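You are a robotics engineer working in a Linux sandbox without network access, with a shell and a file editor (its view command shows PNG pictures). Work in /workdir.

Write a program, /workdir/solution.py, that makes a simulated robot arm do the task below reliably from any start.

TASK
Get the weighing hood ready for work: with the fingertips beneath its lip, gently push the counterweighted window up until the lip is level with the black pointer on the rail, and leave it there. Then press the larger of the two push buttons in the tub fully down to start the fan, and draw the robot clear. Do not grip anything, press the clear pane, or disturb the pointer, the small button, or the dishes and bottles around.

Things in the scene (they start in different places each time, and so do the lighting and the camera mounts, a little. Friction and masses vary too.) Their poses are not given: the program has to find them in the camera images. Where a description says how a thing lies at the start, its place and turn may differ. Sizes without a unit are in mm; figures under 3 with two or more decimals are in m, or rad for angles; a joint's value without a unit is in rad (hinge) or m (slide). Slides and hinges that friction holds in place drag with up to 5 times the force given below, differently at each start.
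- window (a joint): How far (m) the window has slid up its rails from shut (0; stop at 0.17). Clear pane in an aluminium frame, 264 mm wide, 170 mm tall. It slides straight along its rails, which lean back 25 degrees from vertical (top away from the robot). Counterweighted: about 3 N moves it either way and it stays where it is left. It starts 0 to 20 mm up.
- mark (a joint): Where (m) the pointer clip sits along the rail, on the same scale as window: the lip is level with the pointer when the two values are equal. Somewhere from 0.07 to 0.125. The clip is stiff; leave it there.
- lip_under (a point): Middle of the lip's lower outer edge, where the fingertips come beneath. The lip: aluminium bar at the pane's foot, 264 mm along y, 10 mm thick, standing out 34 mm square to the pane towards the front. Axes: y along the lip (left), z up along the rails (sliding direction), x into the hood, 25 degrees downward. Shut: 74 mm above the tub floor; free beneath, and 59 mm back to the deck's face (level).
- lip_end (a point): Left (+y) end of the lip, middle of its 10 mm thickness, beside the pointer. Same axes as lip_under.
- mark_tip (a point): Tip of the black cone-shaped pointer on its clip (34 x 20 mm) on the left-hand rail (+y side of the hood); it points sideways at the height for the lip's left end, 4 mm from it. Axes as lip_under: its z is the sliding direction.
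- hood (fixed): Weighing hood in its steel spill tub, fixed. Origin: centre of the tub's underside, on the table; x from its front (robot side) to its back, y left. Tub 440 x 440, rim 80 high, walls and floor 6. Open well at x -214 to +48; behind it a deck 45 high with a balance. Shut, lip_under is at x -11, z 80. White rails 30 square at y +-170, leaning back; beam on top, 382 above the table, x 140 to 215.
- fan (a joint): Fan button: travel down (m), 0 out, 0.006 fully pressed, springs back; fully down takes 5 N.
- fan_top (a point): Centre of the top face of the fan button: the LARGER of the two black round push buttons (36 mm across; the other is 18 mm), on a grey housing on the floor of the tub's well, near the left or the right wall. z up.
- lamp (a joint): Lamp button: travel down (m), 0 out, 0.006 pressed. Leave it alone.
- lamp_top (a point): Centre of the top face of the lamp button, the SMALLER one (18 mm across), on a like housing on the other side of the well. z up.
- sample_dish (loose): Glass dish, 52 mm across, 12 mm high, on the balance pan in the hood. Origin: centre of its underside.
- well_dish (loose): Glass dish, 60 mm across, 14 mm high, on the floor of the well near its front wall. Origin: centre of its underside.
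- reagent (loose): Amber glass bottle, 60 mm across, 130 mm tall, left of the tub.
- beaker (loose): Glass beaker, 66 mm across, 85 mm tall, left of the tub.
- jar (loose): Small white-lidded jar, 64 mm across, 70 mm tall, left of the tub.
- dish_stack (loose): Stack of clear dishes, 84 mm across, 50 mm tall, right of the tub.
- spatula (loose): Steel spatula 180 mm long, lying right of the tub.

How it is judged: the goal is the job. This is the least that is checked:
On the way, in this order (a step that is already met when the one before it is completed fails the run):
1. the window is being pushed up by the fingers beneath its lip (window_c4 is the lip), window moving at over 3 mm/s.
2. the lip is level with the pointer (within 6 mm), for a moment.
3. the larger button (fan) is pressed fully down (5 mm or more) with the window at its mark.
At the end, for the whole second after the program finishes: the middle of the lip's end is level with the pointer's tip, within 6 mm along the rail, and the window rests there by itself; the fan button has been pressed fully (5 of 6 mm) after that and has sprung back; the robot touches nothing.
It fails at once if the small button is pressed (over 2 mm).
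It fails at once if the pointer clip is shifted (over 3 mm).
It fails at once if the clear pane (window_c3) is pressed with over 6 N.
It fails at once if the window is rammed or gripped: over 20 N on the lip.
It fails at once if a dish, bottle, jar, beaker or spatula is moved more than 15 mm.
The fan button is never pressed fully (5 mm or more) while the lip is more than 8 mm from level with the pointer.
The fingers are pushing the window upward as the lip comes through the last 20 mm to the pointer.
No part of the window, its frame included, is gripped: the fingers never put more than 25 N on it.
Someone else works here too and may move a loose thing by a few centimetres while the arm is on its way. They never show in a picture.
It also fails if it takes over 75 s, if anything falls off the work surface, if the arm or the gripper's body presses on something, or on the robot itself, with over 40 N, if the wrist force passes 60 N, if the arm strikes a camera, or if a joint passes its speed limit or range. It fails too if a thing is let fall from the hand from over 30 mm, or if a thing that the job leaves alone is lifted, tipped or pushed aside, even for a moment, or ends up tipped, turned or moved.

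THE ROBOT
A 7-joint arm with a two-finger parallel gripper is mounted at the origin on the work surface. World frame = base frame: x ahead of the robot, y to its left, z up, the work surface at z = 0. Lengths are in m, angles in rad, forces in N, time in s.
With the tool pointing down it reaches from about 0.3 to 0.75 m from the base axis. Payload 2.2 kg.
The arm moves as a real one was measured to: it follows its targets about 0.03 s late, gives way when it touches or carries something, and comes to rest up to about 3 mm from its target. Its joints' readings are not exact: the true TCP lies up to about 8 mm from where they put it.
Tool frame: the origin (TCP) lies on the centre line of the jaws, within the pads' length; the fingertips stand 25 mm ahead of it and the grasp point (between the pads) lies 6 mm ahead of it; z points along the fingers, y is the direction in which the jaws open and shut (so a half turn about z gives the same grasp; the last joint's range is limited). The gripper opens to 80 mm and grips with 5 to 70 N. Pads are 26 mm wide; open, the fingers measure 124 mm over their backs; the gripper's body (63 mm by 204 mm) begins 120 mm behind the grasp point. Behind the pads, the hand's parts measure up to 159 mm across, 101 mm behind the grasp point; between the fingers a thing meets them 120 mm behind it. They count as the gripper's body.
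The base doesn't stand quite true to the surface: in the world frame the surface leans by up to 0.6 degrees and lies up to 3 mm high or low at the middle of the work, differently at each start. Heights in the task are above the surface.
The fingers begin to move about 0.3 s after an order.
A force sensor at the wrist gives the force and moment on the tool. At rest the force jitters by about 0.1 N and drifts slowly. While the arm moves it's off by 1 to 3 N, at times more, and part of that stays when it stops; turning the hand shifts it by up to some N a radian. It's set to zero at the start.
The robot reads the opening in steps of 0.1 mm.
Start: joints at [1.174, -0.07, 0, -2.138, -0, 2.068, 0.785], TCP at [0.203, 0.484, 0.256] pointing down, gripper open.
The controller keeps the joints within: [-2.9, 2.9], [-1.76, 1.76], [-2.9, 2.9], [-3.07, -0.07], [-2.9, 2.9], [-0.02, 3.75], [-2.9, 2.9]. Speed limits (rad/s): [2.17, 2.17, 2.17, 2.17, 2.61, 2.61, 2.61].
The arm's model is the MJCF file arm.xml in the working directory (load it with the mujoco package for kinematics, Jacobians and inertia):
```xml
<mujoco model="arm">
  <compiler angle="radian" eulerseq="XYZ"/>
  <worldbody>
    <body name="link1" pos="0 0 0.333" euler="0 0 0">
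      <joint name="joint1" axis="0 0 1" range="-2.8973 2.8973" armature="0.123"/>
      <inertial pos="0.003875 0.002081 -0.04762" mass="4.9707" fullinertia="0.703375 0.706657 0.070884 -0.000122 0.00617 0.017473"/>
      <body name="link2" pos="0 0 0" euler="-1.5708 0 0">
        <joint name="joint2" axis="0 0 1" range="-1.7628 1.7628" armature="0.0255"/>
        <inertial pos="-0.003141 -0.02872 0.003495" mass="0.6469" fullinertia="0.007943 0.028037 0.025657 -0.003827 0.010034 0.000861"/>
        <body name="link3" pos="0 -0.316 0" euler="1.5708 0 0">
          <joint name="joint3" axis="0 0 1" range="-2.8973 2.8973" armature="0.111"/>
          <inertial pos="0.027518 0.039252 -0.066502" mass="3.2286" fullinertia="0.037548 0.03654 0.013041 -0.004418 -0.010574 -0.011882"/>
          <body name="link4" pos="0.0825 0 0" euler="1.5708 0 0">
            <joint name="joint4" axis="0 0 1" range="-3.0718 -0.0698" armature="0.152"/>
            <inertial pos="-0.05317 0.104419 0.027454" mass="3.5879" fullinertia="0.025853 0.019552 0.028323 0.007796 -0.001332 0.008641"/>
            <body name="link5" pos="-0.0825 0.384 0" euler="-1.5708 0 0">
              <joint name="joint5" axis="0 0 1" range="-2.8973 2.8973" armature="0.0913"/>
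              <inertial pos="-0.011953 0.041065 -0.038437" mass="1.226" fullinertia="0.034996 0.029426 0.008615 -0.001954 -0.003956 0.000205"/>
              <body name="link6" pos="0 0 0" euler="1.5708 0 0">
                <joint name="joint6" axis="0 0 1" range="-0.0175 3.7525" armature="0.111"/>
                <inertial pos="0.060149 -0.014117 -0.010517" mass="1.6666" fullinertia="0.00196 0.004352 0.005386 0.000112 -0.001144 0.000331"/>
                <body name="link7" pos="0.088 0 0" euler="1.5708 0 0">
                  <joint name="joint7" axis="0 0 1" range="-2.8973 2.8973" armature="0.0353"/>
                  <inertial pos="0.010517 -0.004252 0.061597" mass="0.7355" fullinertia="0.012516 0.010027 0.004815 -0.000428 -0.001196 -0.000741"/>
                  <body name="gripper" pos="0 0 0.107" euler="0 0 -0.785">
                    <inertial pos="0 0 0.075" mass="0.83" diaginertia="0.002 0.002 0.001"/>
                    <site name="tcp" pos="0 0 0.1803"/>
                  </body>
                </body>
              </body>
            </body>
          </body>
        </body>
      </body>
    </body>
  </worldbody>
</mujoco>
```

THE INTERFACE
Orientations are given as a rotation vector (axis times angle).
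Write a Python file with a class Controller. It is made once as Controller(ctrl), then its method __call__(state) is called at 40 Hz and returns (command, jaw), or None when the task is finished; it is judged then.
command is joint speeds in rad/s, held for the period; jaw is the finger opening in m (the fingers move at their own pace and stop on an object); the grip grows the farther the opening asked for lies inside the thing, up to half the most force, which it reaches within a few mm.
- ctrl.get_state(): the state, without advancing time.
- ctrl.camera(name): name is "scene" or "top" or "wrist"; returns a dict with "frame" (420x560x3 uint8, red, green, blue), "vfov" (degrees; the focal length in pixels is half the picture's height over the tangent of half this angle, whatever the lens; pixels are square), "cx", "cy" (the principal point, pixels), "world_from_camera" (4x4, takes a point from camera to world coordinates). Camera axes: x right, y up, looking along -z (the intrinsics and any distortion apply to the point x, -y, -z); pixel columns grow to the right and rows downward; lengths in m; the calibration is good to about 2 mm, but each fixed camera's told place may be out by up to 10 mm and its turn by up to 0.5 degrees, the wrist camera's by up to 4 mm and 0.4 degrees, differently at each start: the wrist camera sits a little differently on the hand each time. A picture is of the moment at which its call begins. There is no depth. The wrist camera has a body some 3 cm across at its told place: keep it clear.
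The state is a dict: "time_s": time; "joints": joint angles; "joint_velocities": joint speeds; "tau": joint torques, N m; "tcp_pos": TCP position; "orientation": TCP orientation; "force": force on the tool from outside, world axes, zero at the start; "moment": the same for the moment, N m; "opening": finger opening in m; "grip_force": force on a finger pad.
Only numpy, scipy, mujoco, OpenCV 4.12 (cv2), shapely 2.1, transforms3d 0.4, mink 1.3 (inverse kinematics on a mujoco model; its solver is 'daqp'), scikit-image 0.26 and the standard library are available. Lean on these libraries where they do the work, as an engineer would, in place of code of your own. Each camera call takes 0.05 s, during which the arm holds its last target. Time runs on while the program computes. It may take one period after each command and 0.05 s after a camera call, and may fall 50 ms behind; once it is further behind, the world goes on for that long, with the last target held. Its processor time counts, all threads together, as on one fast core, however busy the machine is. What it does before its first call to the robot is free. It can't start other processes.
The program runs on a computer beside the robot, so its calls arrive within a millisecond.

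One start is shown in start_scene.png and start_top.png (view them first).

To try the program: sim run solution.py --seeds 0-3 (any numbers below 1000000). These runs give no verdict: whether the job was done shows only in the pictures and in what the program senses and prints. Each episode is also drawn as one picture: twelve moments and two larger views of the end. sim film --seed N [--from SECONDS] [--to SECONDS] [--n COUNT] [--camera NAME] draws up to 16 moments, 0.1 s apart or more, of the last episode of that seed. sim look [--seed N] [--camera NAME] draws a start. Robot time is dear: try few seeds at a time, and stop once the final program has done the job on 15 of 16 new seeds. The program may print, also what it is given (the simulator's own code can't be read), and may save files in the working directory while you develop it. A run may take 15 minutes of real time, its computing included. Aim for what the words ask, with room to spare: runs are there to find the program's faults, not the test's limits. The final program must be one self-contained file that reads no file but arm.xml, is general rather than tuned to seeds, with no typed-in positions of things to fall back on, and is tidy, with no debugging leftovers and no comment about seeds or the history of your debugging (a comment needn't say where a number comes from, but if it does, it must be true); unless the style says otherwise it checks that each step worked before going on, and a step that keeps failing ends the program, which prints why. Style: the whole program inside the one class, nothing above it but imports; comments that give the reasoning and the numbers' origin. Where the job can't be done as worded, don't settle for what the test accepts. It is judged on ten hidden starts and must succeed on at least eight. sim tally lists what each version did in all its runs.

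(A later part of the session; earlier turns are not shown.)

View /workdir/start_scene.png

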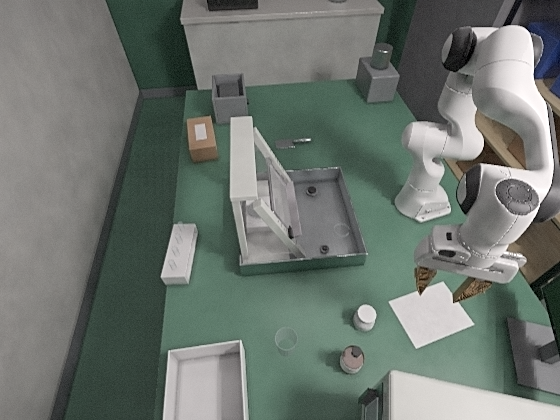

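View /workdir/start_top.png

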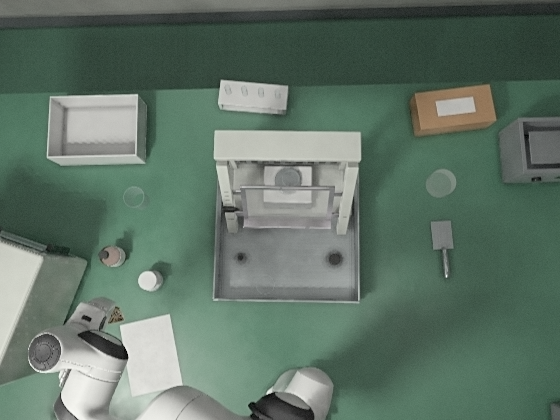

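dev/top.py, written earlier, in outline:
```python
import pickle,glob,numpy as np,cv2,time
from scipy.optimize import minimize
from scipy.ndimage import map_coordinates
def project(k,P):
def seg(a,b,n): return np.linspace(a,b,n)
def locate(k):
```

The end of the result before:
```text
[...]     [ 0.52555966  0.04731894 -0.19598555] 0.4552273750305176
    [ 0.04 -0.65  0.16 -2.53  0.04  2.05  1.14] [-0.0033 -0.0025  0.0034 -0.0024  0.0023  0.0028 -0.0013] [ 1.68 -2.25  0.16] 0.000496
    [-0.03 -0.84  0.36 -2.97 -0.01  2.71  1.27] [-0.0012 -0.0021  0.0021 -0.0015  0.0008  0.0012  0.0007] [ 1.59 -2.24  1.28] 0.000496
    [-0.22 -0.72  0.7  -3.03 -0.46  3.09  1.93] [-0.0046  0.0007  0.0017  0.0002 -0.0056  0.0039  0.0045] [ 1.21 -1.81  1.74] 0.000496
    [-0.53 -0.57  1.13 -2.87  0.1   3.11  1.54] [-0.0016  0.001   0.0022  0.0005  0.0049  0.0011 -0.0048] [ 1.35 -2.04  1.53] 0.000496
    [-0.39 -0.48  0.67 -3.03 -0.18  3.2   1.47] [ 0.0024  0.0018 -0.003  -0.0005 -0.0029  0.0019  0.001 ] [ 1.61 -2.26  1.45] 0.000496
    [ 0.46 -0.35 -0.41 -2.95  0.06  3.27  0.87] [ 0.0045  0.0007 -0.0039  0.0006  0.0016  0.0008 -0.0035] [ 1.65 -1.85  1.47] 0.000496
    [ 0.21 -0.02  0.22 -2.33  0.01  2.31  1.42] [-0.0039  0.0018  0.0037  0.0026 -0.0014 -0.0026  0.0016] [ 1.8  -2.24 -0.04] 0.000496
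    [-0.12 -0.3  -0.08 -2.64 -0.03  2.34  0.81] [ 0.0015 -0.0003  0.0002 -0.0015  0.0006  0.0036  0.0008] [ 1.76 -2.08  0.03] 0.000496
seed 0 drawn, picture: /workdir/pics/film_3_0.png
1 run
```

```bash
cd /workdir; python -c "
import cv2,numpy as np,pickle,glob
d=pickle.load(open(sorted(glob.glob('data/p1*'))[-1],'rb'))
for n in ('wrist','scene'):
  I=[k['frame'][...,::-1] for k in d['pics'] if k['name']==n]
  cv2.imwrite(n+'.png',np.vstack([np.hstack(I[i:i+3]) for i in (0,3,6)]))
"
```

View /workdir/wrist.png

View /workdir/scene.png

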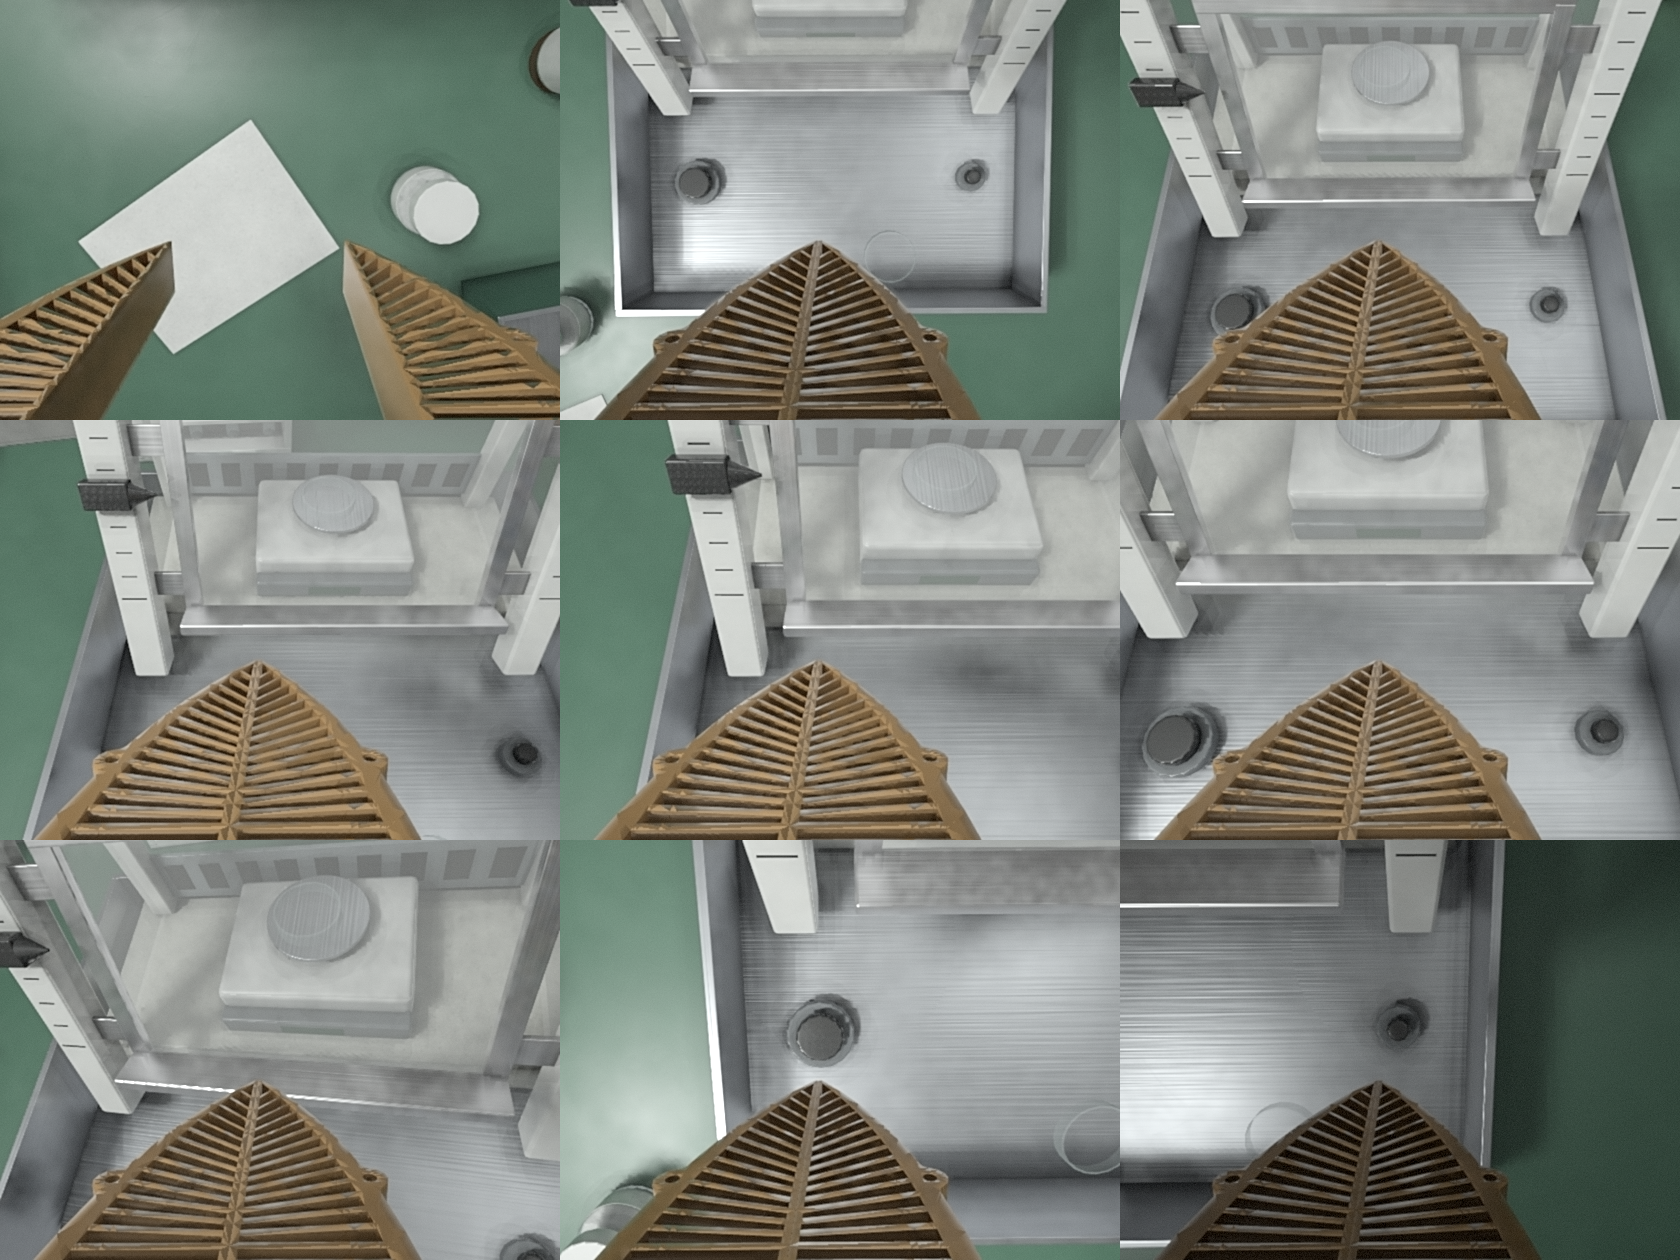

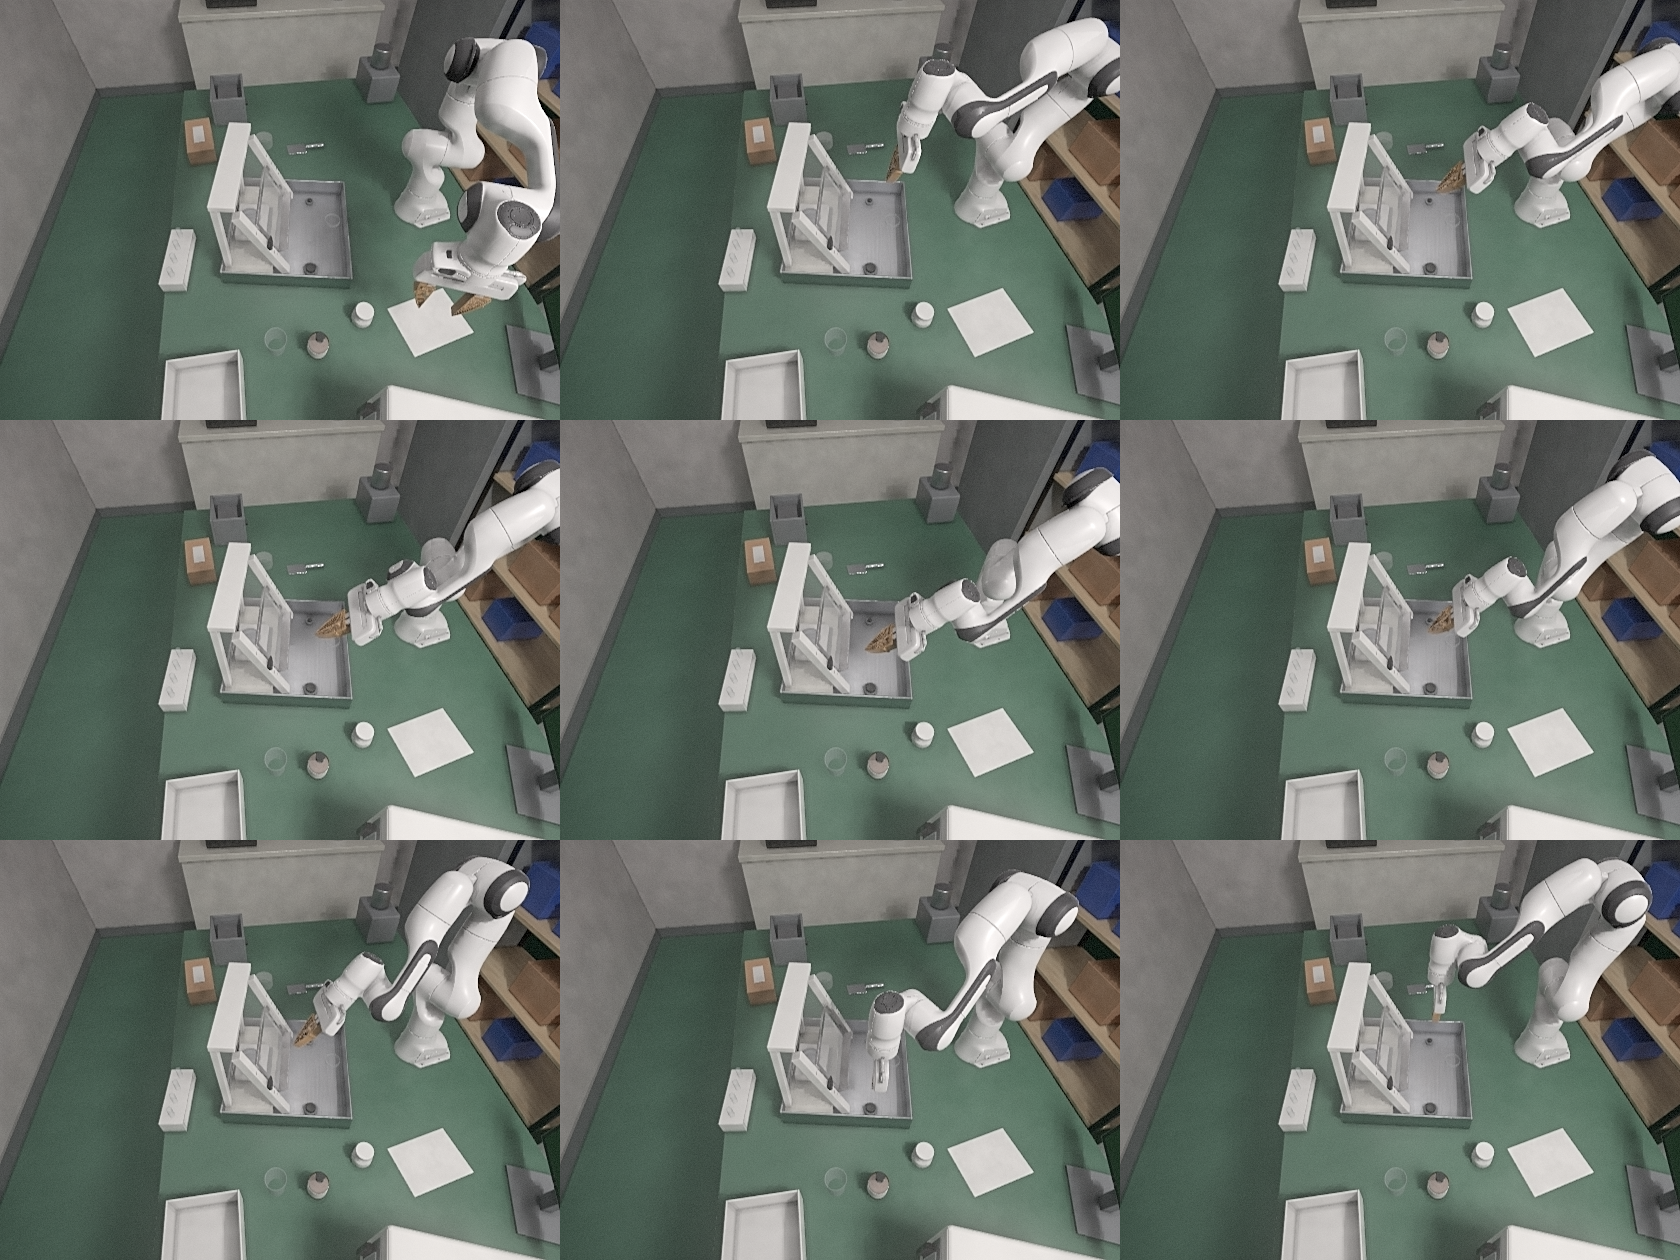

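```bash
cd /workdir; python -c "
import cv2,numpy as np,pickle,glob
d=pickle.load(open(sorted(glob.glob('data/p1*'))[-1],'rb'))
I=[k['frame'][...,::-1] for k in d['pics'] if k['name']=='wrist']
z=lambda a:cv2.resize(a,None,fx=3,fy=3,interpolation=cv2.INTER_CUBIC)
cv2.imwrite('m.png',np.vstack([z(I[2][:260]),z(I[3][:270])]))
cv2.imwrite('m2.png',np.vstack([z(I[4][:270]),z(I[5][:260])]))
"
```

View /workdir/m.png

View /workdir/m2.png

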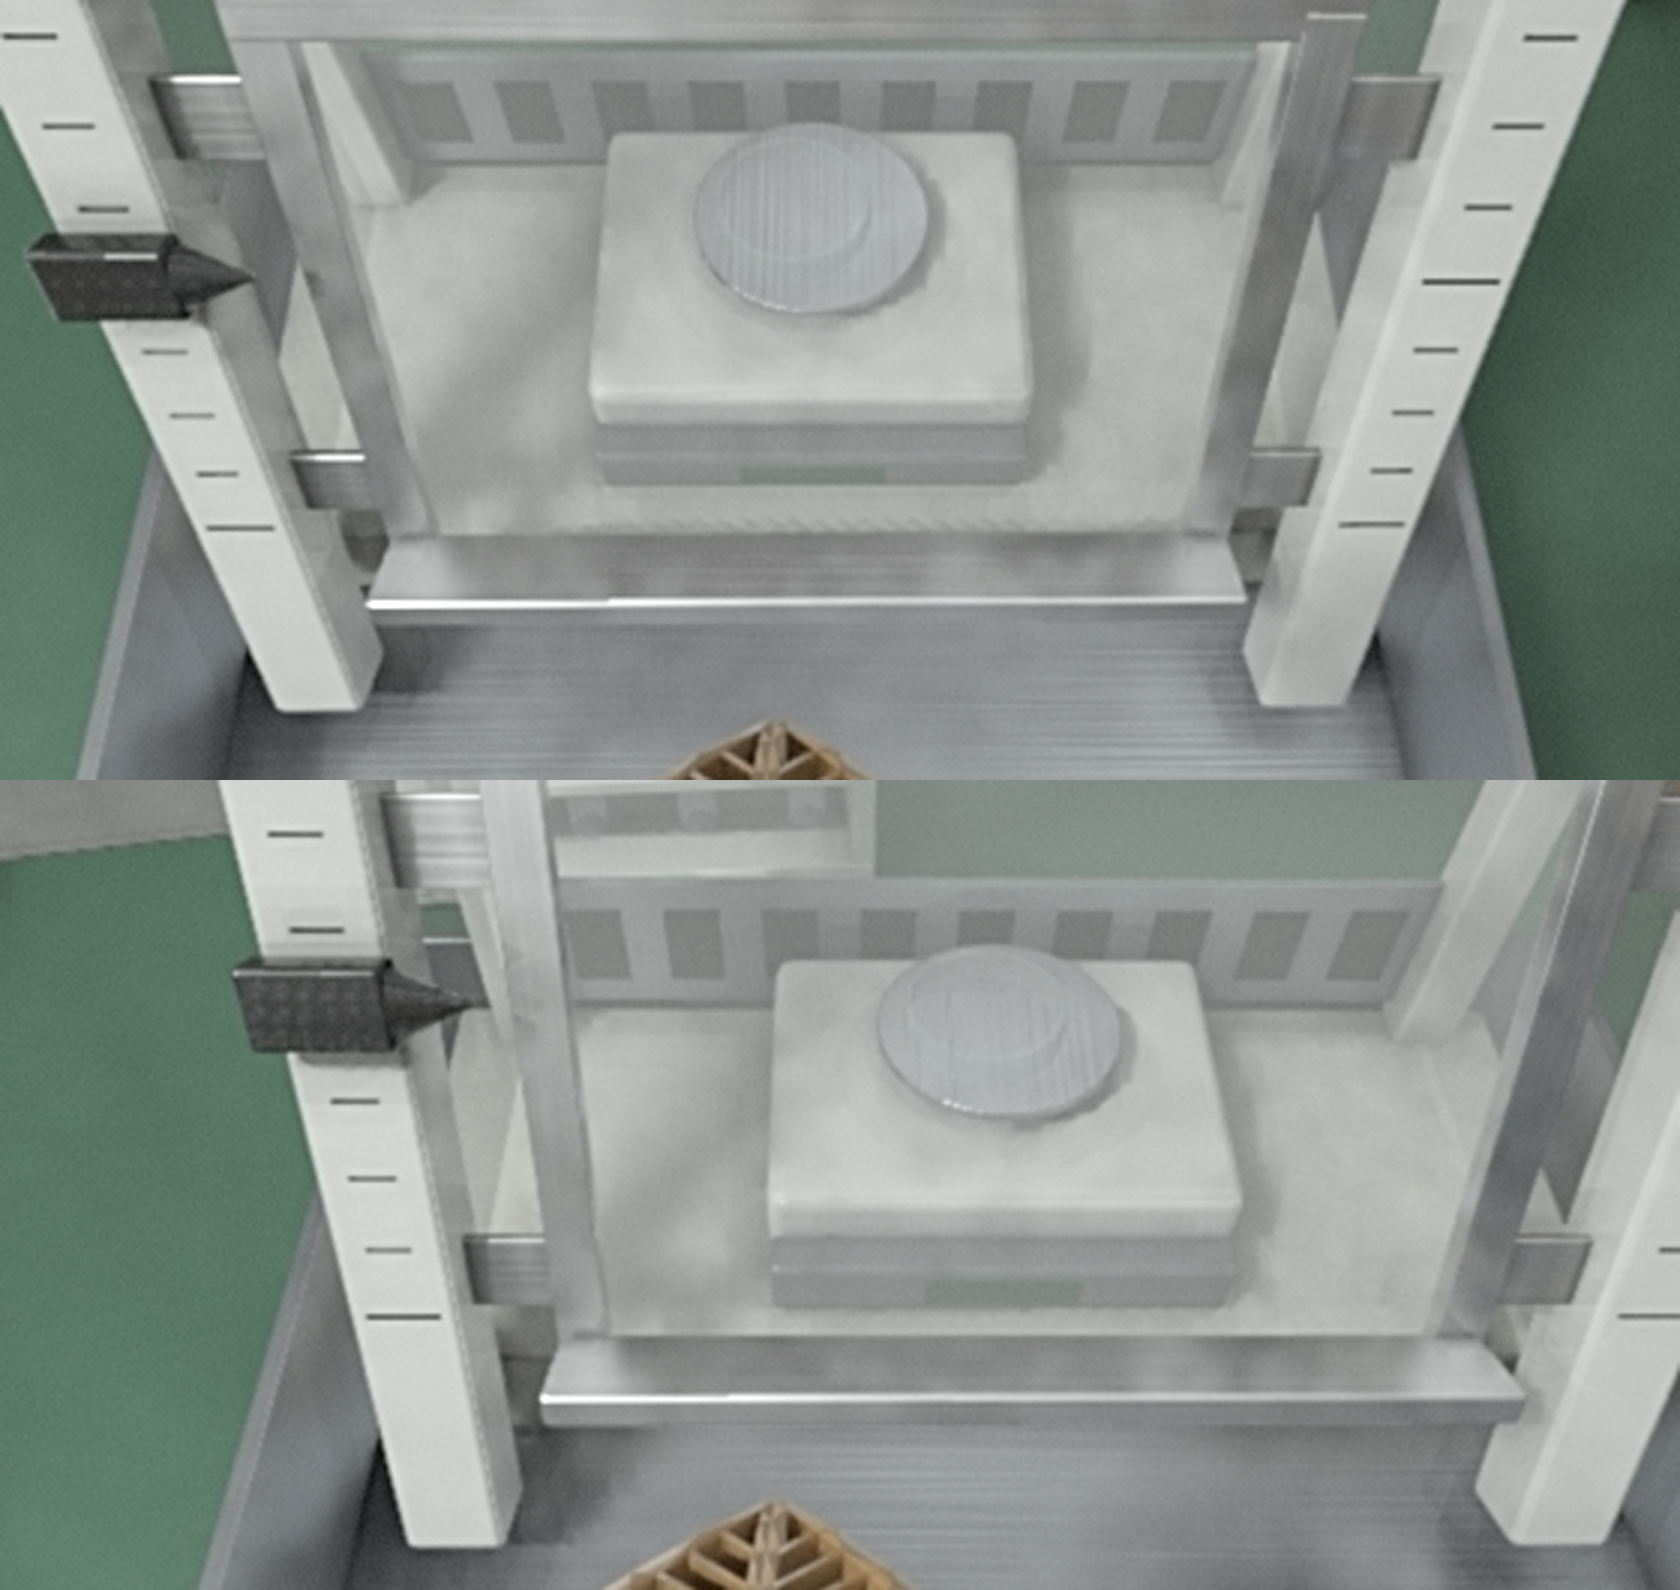

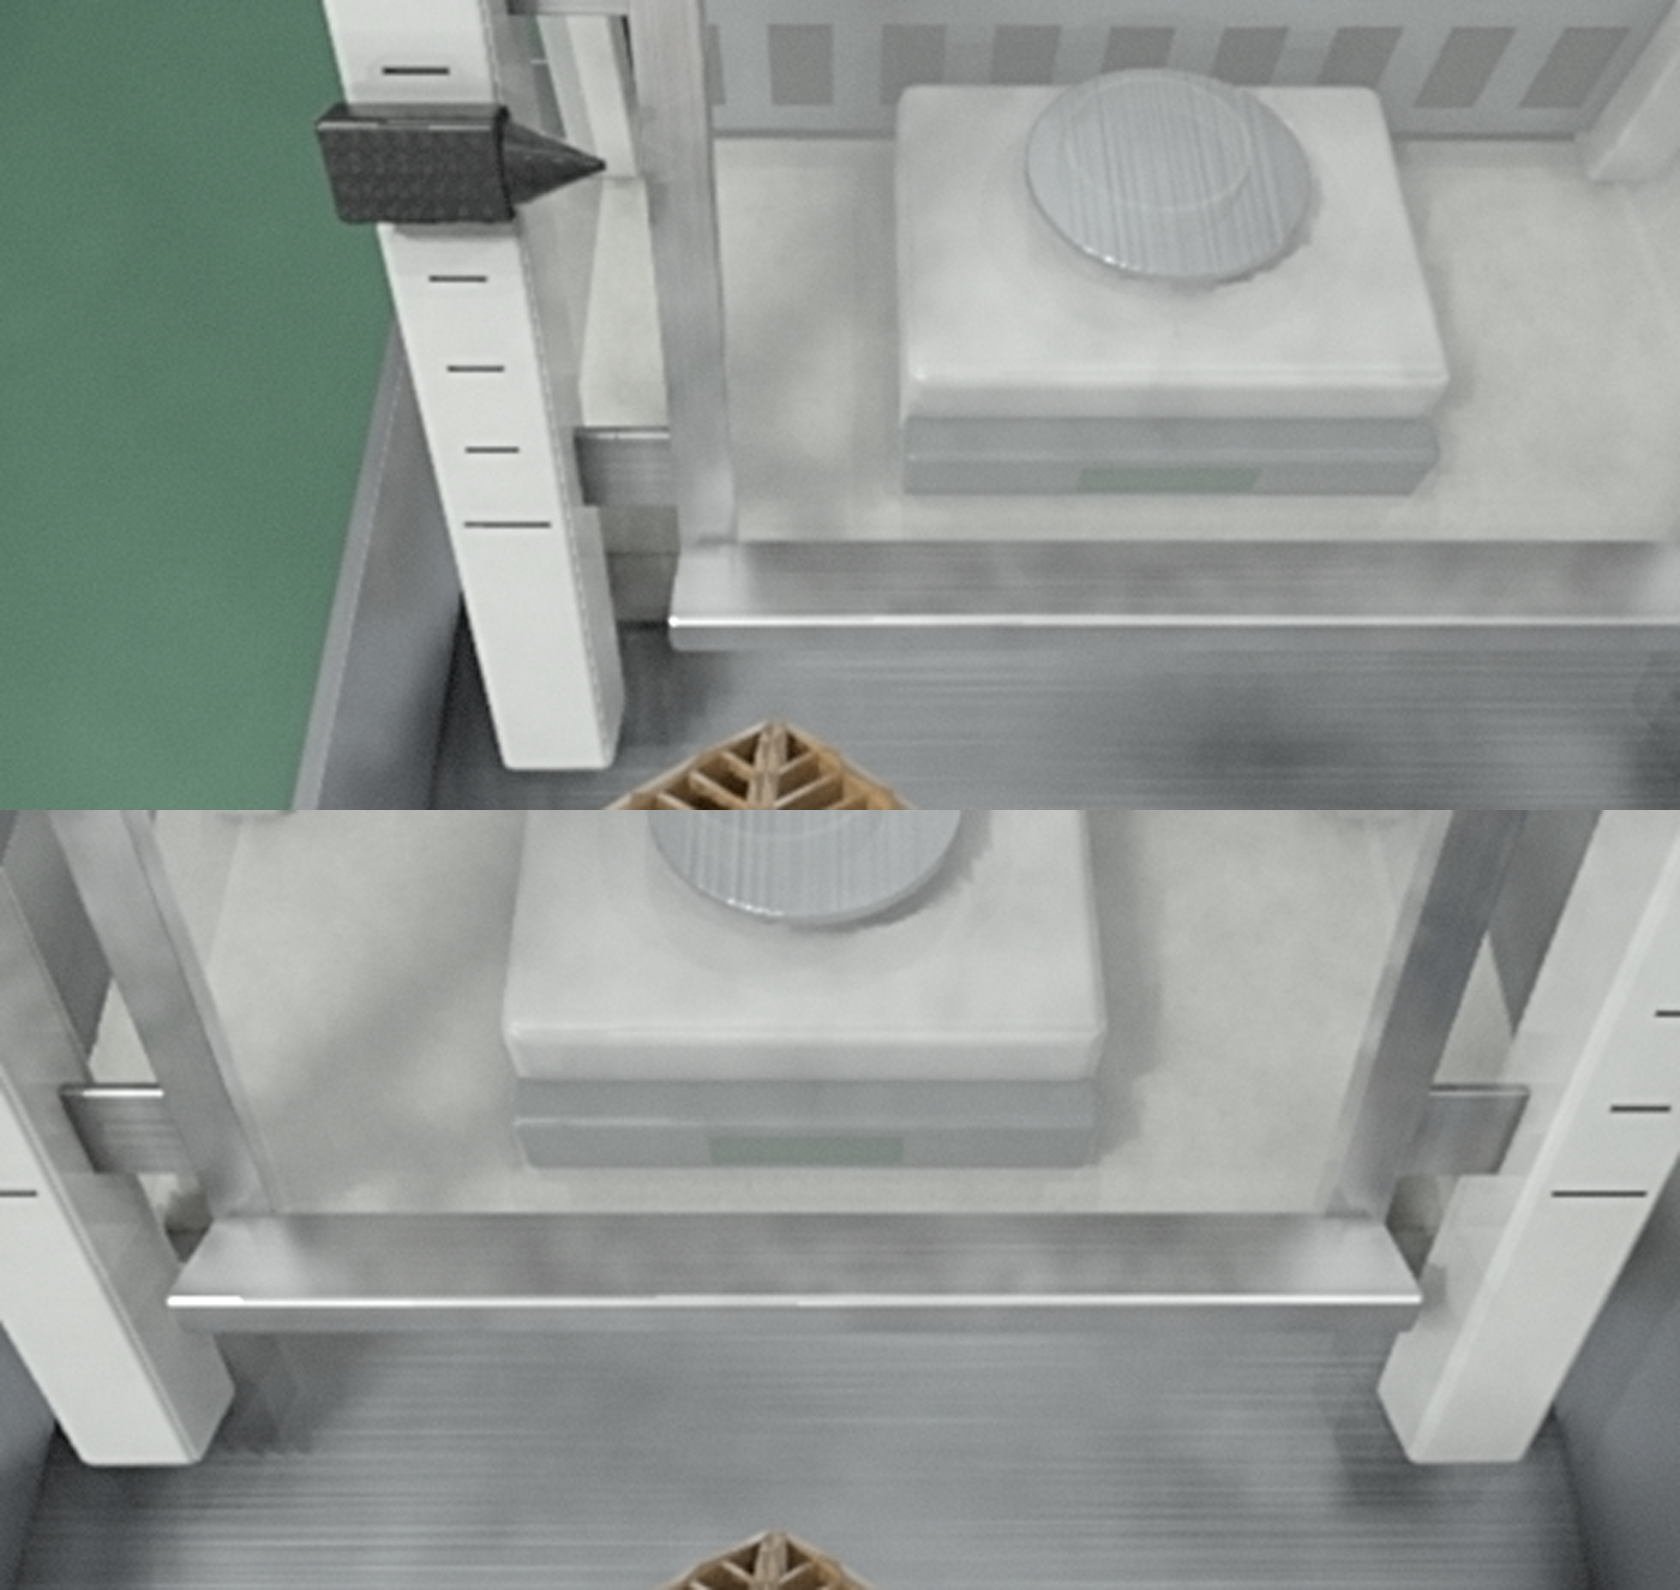

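```bash
cd /workdir; cat > dev/tri.py <<'E'
import pickle,glob,numpy as np,cv2
from top import project
from scipy.optimize import least_squares
from scipy.spatial.transform import Rotation as R
np.set_printoptions(precision=1,suppress=True)
d=pickle.load(open(sorted(glob.glob('data/p1*'))[0],'rb'))
W=[k for k in d['pics'] if k['name']=='wrist']
off={2:0,3:780,4:0,5:810}
O={2:dict(L0=(240,528),L1=(217,474),L2=(192,415),L3=(165,352),L5=(103,209),L6=(68,126),L7=(29,36),R0=(1371,524),R1=(1391,470),R2=(1413,412),R3=(1436,350),R4=(1461,282),R5=(1488,207),R6=(1518,127),R7=(1550,38),tip=(255,278),lipL=(367,604),lipR=(1246,600),lipLb=(376,627),backL=(388,536),backR=(1228,534),cTL=(28,257),cBL=(58,320),cBR=(186,318),cTR=(165,256),footLL=(276,711),footLR=(362,711),footRL=(1262,706),footRR=(1346,706)),
3:dict(L0=(403,1317),L1=(388,1250),L2=(372,1179),L3=(355,1101),L5=(317,930),L6=(295,834),tip=(488,1003),lipL=(541,1398),lipR=(1525,1394),lipLb=(547,1424),backL=(557,1338),backR=(1480,1336),cTL=(234,973),cBL=(252,1051),cBR=(390,1051),cTR=(380,972),footLL=(406,1547),footLR=(503,1547),footRL=(1514,1543),footRR=(1607,1543)),
4:dict(L0=(507,524),L1=(492,450),L2=(476,369),L3=(458,279),L5=(416,71),tip=(607,165),lipL=(669,622),lipLb=(674,649),backL=(679,543),cTL=(317,122),cBL=(339,221),cBR=(508,221),cTR=(497,122),footLL=(504,769),footLR=(610,769)),
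5:dict(R0=(1599,1193),R1=(1640,1108),lipL=(167,1301),lipR=(1422,1298),lipLb=(184,1333),backL=(214,1216),backR=(1383,1214),footLL=(82,1465),footLR=(196,1465),footRL=(1415,1462),footRR=(1524,1462))}
O={i:{n:(np.array(p)-[0,off[i]]+.5)/3-.5 for n,p in o.items()} for i,o in O.items()}
a=np.radians(25);A=np.array([[np.cos(a),0,np.sin(a)],[0,1,0],[-np.sin(a),0,np.cos(a)]])
H=R.from_euler('z',-.196).as_matrix();o=np.array([.5256,.0473,0])
names=sorted({n for x in O.values() for n in x})
w=lambda p:o+H@(np.array([-.011,0,.08])+A@p)
for n in names:
    V=[i for i in O if n in O[i]]
    if len(V)<2: continue
    r=least_squares(lambda p:np.concatenate([project(W[i],w(p))-O[i][n] for i in V]),np.zeros(3))
    print(n,r.x*1e3,np.abs(r.fun).max().round(1))
# bundle with per-view pose
def P(n,g):
    nt,u0,du,wl,ntip,m,nb,nc,yt=g
    s={'L':1,'R':-1}
    if n[0] in s: return [nt,s[n[0]]*.17,u0+du*int(n[1])]
    return dict(tip=[ntip,yt,m+.005],lipL=[0,.132,wl+.01],lipR=[0,-.132,wl+.01],lipLb=[0,.132,wl],backL=[nb,.132,wl+.01],backR=[nb,-.132,wl+.01]).get(n)
def f(x):
    g=x[:9];r=[]
    for j,i in enumerate(O):
        e=x[9+6*j:15+6*j]
        for n in O[i]:
            p=P(n,g)
            if p is not None: r+=list(project(W[i],w(R.from_rotvec(e[3:]).apply(p)+e[:3]))-O[i][n])
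        r+=list(e[:3]/.01)+list(e[3:]/.02)
        r+=list((e-x[9:15])[:3]/.002)+list((e-x[9:15])[3:]/.004)
    return np.array(r)
r=least_squares(f,np.r_[.02,0,.02,.01,.02,.09,.034,0,.136,np.zeros(24)]);print(r.x[:9]*1e3,'\n',r.x[9:].reshape(4,6)*1e3,'\n',r.fun)
E
python dev/tri.py
```

```text
L0 [  6.7 165.4  37.8] 1.4
L1 [  6.6 165.2  57.6] 1.3
L2 [  6.9 165.1  77.1] 1.3
L3 [  6.4 164.6  97.3] 1.2
L5 [  6.  164.  136.6] 1.5
L6 [  9.  165.4 154.9] 0.9
R0 [   9.1 -168.1   36. ] 0.3
R1 [  10.2 -168.7   55. ] 0.3
backL [ 20.9 129.3  22.3] 1.3
backR [  23.3 -131.9   20.8] 0.3
cBL [ -4.2 180.6 113. ] 1.6
cBR [ -2.5 150.1 112.4] 1.5
cTL [ -5.9 179.1 130.9] 2.3
cTR [ -3.8 148.3 130.3] 2.2
footLL [  7.2 180.9 -43.1] 1.4
footLR [  7.  151.9 -42.8] 1.4
footRL [   7.7 -153.5  -42.5] 0.7
footRR [   9.1 -182.4  -43.9] 0.0
lipL [ -8.9 128.   21.8] 1.2
lipLb [ -9.3 127.5  13.6] 1.7
lipR [  -8.7 -129.9   22.2] 0.2
tip [  0.6 129.9 121.8] 4.2
[  17.1   33.2   20.1    8.5    9.8  114.1   29.8 2905.8  134.4] 
 [[-3.8 -0.9 -0.8  5.   5.7 10.1]
 [-2.9 -2.8 -0.5  6.5  5.5 12.1]
 [-2.8 -2.8  0.8  4.4  5.6  9. ]
 [-4.5 -1.5  0.4  4.9  4.1  9. ]] 
 [ 0.2 -0.1  0.1 -0.1  0.   0.2 -0.1  0.1 -0.2 -0.  -0.4  0.3 -0.4  0.2
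 -0.1 -0.1 -0.1  0.  -0.3  0.1 -0.2 -0.1 -0.  -0.   0.2  0.3  0.3 -0.1
  0.7 -0.1  1.2 -0.3 -0.5 -0.8  0.7 -0.7 -0.5 -0.4  1.1  0.5 -0.8  0.2
 -0.4 -0.1 -0.1  0.2  0.3  0.5  0.   0.   0.   0.   0.   0.   0.5 -0.3
  0.5 -0.2  0.5 -0.3  0.4  0.1  0.2 -0.1  0.3 -0.2 -3.   0.2 -0.2 -0.7
  0.4  0.  -0.6  1.   1.3  0.2 -0.4  0.4 -0.3 -0.3 -0.   0.3  0.3  0.6
  0.4 -1.   0.2  0.4 -0.   0.5  0.1  0.   0.  -0.  -0.2 -0.  -0.4  0.3
 -0.6  0.4  1.6 -0.1 -0.5 -1.3 -0.9  0.7  0.5  0.2 -0.3 -0.3  0.1  0.2
  0.3  0.5  0.5 -0.9  0.8 -0.1 -0.  -0.3 -0.3 -0.2 -0.1 -0.2 -0.5 -0.9
  0.8 -0.3 -0.3  0.7  1.   0.3 -0.8  0.8 -0.4 -0.2  0.   0.2  0.2  0.5
 -0.3 -0.3  0.6 -0.  -0.4 -0.3]
```

```bash
cd /workdir; cat > dev/tri2.py <<'E'
exec(open('dev/tri.py').read().split("names=")[0])
z=lambda a:cv2.resize(a[...,::-1],None,fx=5,fy=5,interpolation=cv2.INTER_CUBIC)
C=[(1,138,181),(1,411,174),(5,52,320),(5,480,310),(7,260,193),(8,280,183),(2,428,303),(3,520,335)]
I=[z(np.pad(W[i]['frame'],((40,40),(40,40),(0,0)))[v:v+80,u:u+80]) for i,u,v in C]
cv2.imwrite('m.png',np.vstack([np.hstack(I[:4]),np.hstack(I[4:])]))
L=d['log'];np.set_printoptions(precision=4)
for s in L[200:300:3]: print(round(s['time_s'],3),s['tcp_pos'],s['force'].round(2),np.abs(s['joint_velocities']).max().round(3))
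E
PYTHONPATH=dev python dev/tri2.py; python -c "import matplotlib; print(matplotlib.__version__)"
```

View /workdir/m.png

```text
Traceback (most recent call last):
  File "/workdir/dev/tri2.py", line 1, in <module>
    exec(open('dev/tri.py').read().split("names=")[0])
    ~~~~^^^^^^^^^^^^^^^^^^^^^^^^^^^^^^^^^^^^^^^^^^^^^^
  File "<string>", line 1, in <module>
ModuleNotFoundError: No module named 'cv2'
Traceback (most recent call last):
  File "<string>", line 1, in <module>
    import matplotlib; print(matplotlib.__version__)
    ^^^^^^^^^^^^^^^^^
ModuleNotFoundError: No module named 'matplotlib'
```

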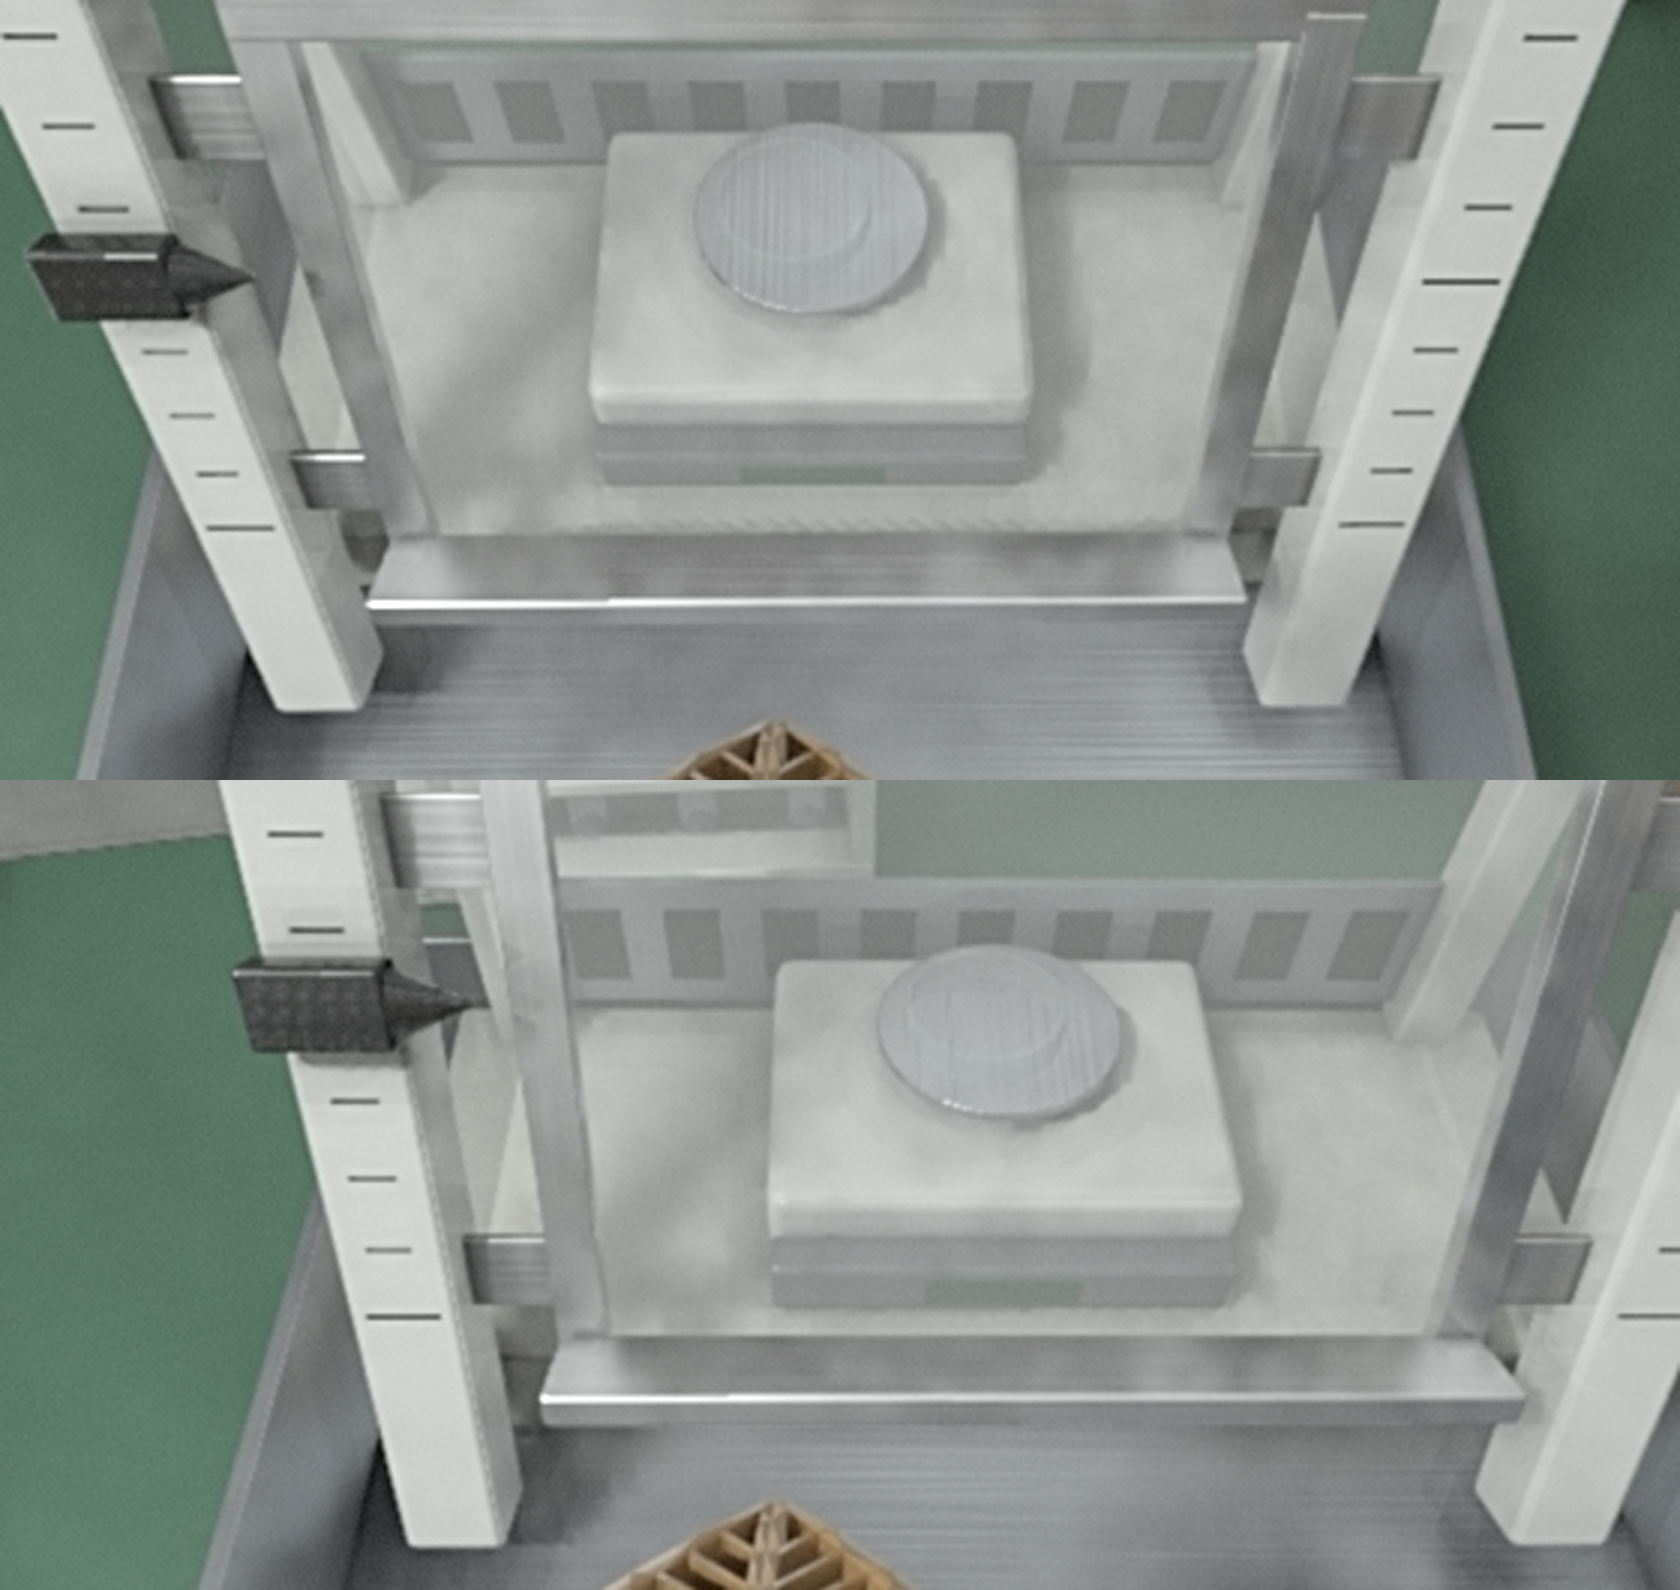

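```bash
cd /workdir; python dev/tri2.py
```

View /workdir/m.png

```text
5.45 [0.4133 0.0694 0.2706] [ 1.49 -2.21  1.36] 0.003
5.525 [0.4133 0.0692 0.2706] [ 1.47 -2.8   1.8 ] 0.147
5.6 [0.4144 0.0696 0.2707] [ 1.1  -2.88  2.2 ] 0.427
5.675 [0.4172 0.0714 0.2701] [ 2.25 -2.47  2.98] 0.647
5.75 [0.4202 0.0738 0.2669] [ 1.88 -3.02  2.42] 0.763
5.825 [0.4229 0.0767 0.2627] [ 2.04 -3.45  1.81] 0.83
5.9 [0.4254 0.0811 0.2588] [ 1.62 -4.28  2.74] 0.891
5.975 [0.4271 0.0873 0.2545] [ 2.24 -3.2   2.78] 0.934
6.05 [0.4279 0.0947 0.2489] [ 1.7  -2.12  2.25] 0.93
6.125 [0.4278 0.1023 0.2421] [ 1.26 -1.6   1.93] 0.877
6.2 [0.427  0.1098 0.2351] [ 1.19 -2.29  2.08] 0.786
6.275 [0.4257 0.1168 0.2286] [ 0.15 -2.25  1.53] 0.671
6.35 [0.424  0.1228 0.2231] [ 0.79 -2.3   2.08] 0.522
6.425 [0.4225 0.1272 0.219 ] [ 0.25 -1.84  0.52] 0.333
6.5 [0.4217 0.1293 0.217 ] [ 0.45 -1.75  0.88] 0.103
6.575 [0.4217 0.1293 0.2168] [ 1.14 -2.36  1.71] 0.005
6.65 [0.4217 0.1292 0.2168] [ 1.31 -2.17  1.62] 0.002
6.725 [0.4218 0.1292 0.217 ] [ 1.54 -2.11  1.85] 0.009
6.8 [0.422  0.1291 0.2173] [ 1.12 -2.12  1.7 ] 0.025
6.875 [0.4222 0.129  0.2175] [ 1.3  -2.09  1.81] 0.017
6.95 [0.4223 0.1289 0.2176] [ 1.19 -1.95  1.91] 0.011
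7.125 [0.4223 0.1289 0.2176] [ 1.13 -2.04  1.68] 0.006
7.2 [0.4225 0.1289 0.2178] [ 0.92 -2.33  1.79] 0.177
7.275 [0.4236 0.13   0.2175] [ 0.51 -2.83  1.58] 0.483
7.35 [0.427 0.132 0.216] [ 1.31 -2.37  2.61] 0.693
7.425 [0.4325 0.1342 0.2139] [ 0.23 -1.58  2.12] 0.81
7.5 [0.4388 0.137  0.2112] [ 1.38 -2.1   2.19] 0.889
7.575 [0.4443 0.1411 0.208 ] [ 2.33 -1.89  0.9 ] 0.935
7.65 [0.4484 0.1456 0.204 ] [ 0.69 -2.76  1.43] 0.932
7.725 [0.452  0.1502 0.1998] [ 0.71 -1.45  0.85] 0.874
7.8 [0.4553 0.1546 0.1961] [ 1.82 -1.36  1.74] 0.758
7.875 [0.4583 0.1583 0.1927] [ 1.97 -1.09  2.08] 0.591
7.95 [0.4605 0.161  0.1901] [ 1.48 -1.72  1.71] 0.381
8.025 [0.4616 0.1624 0.1888] [ 1.94 -1.83  0.89] 0.129
```

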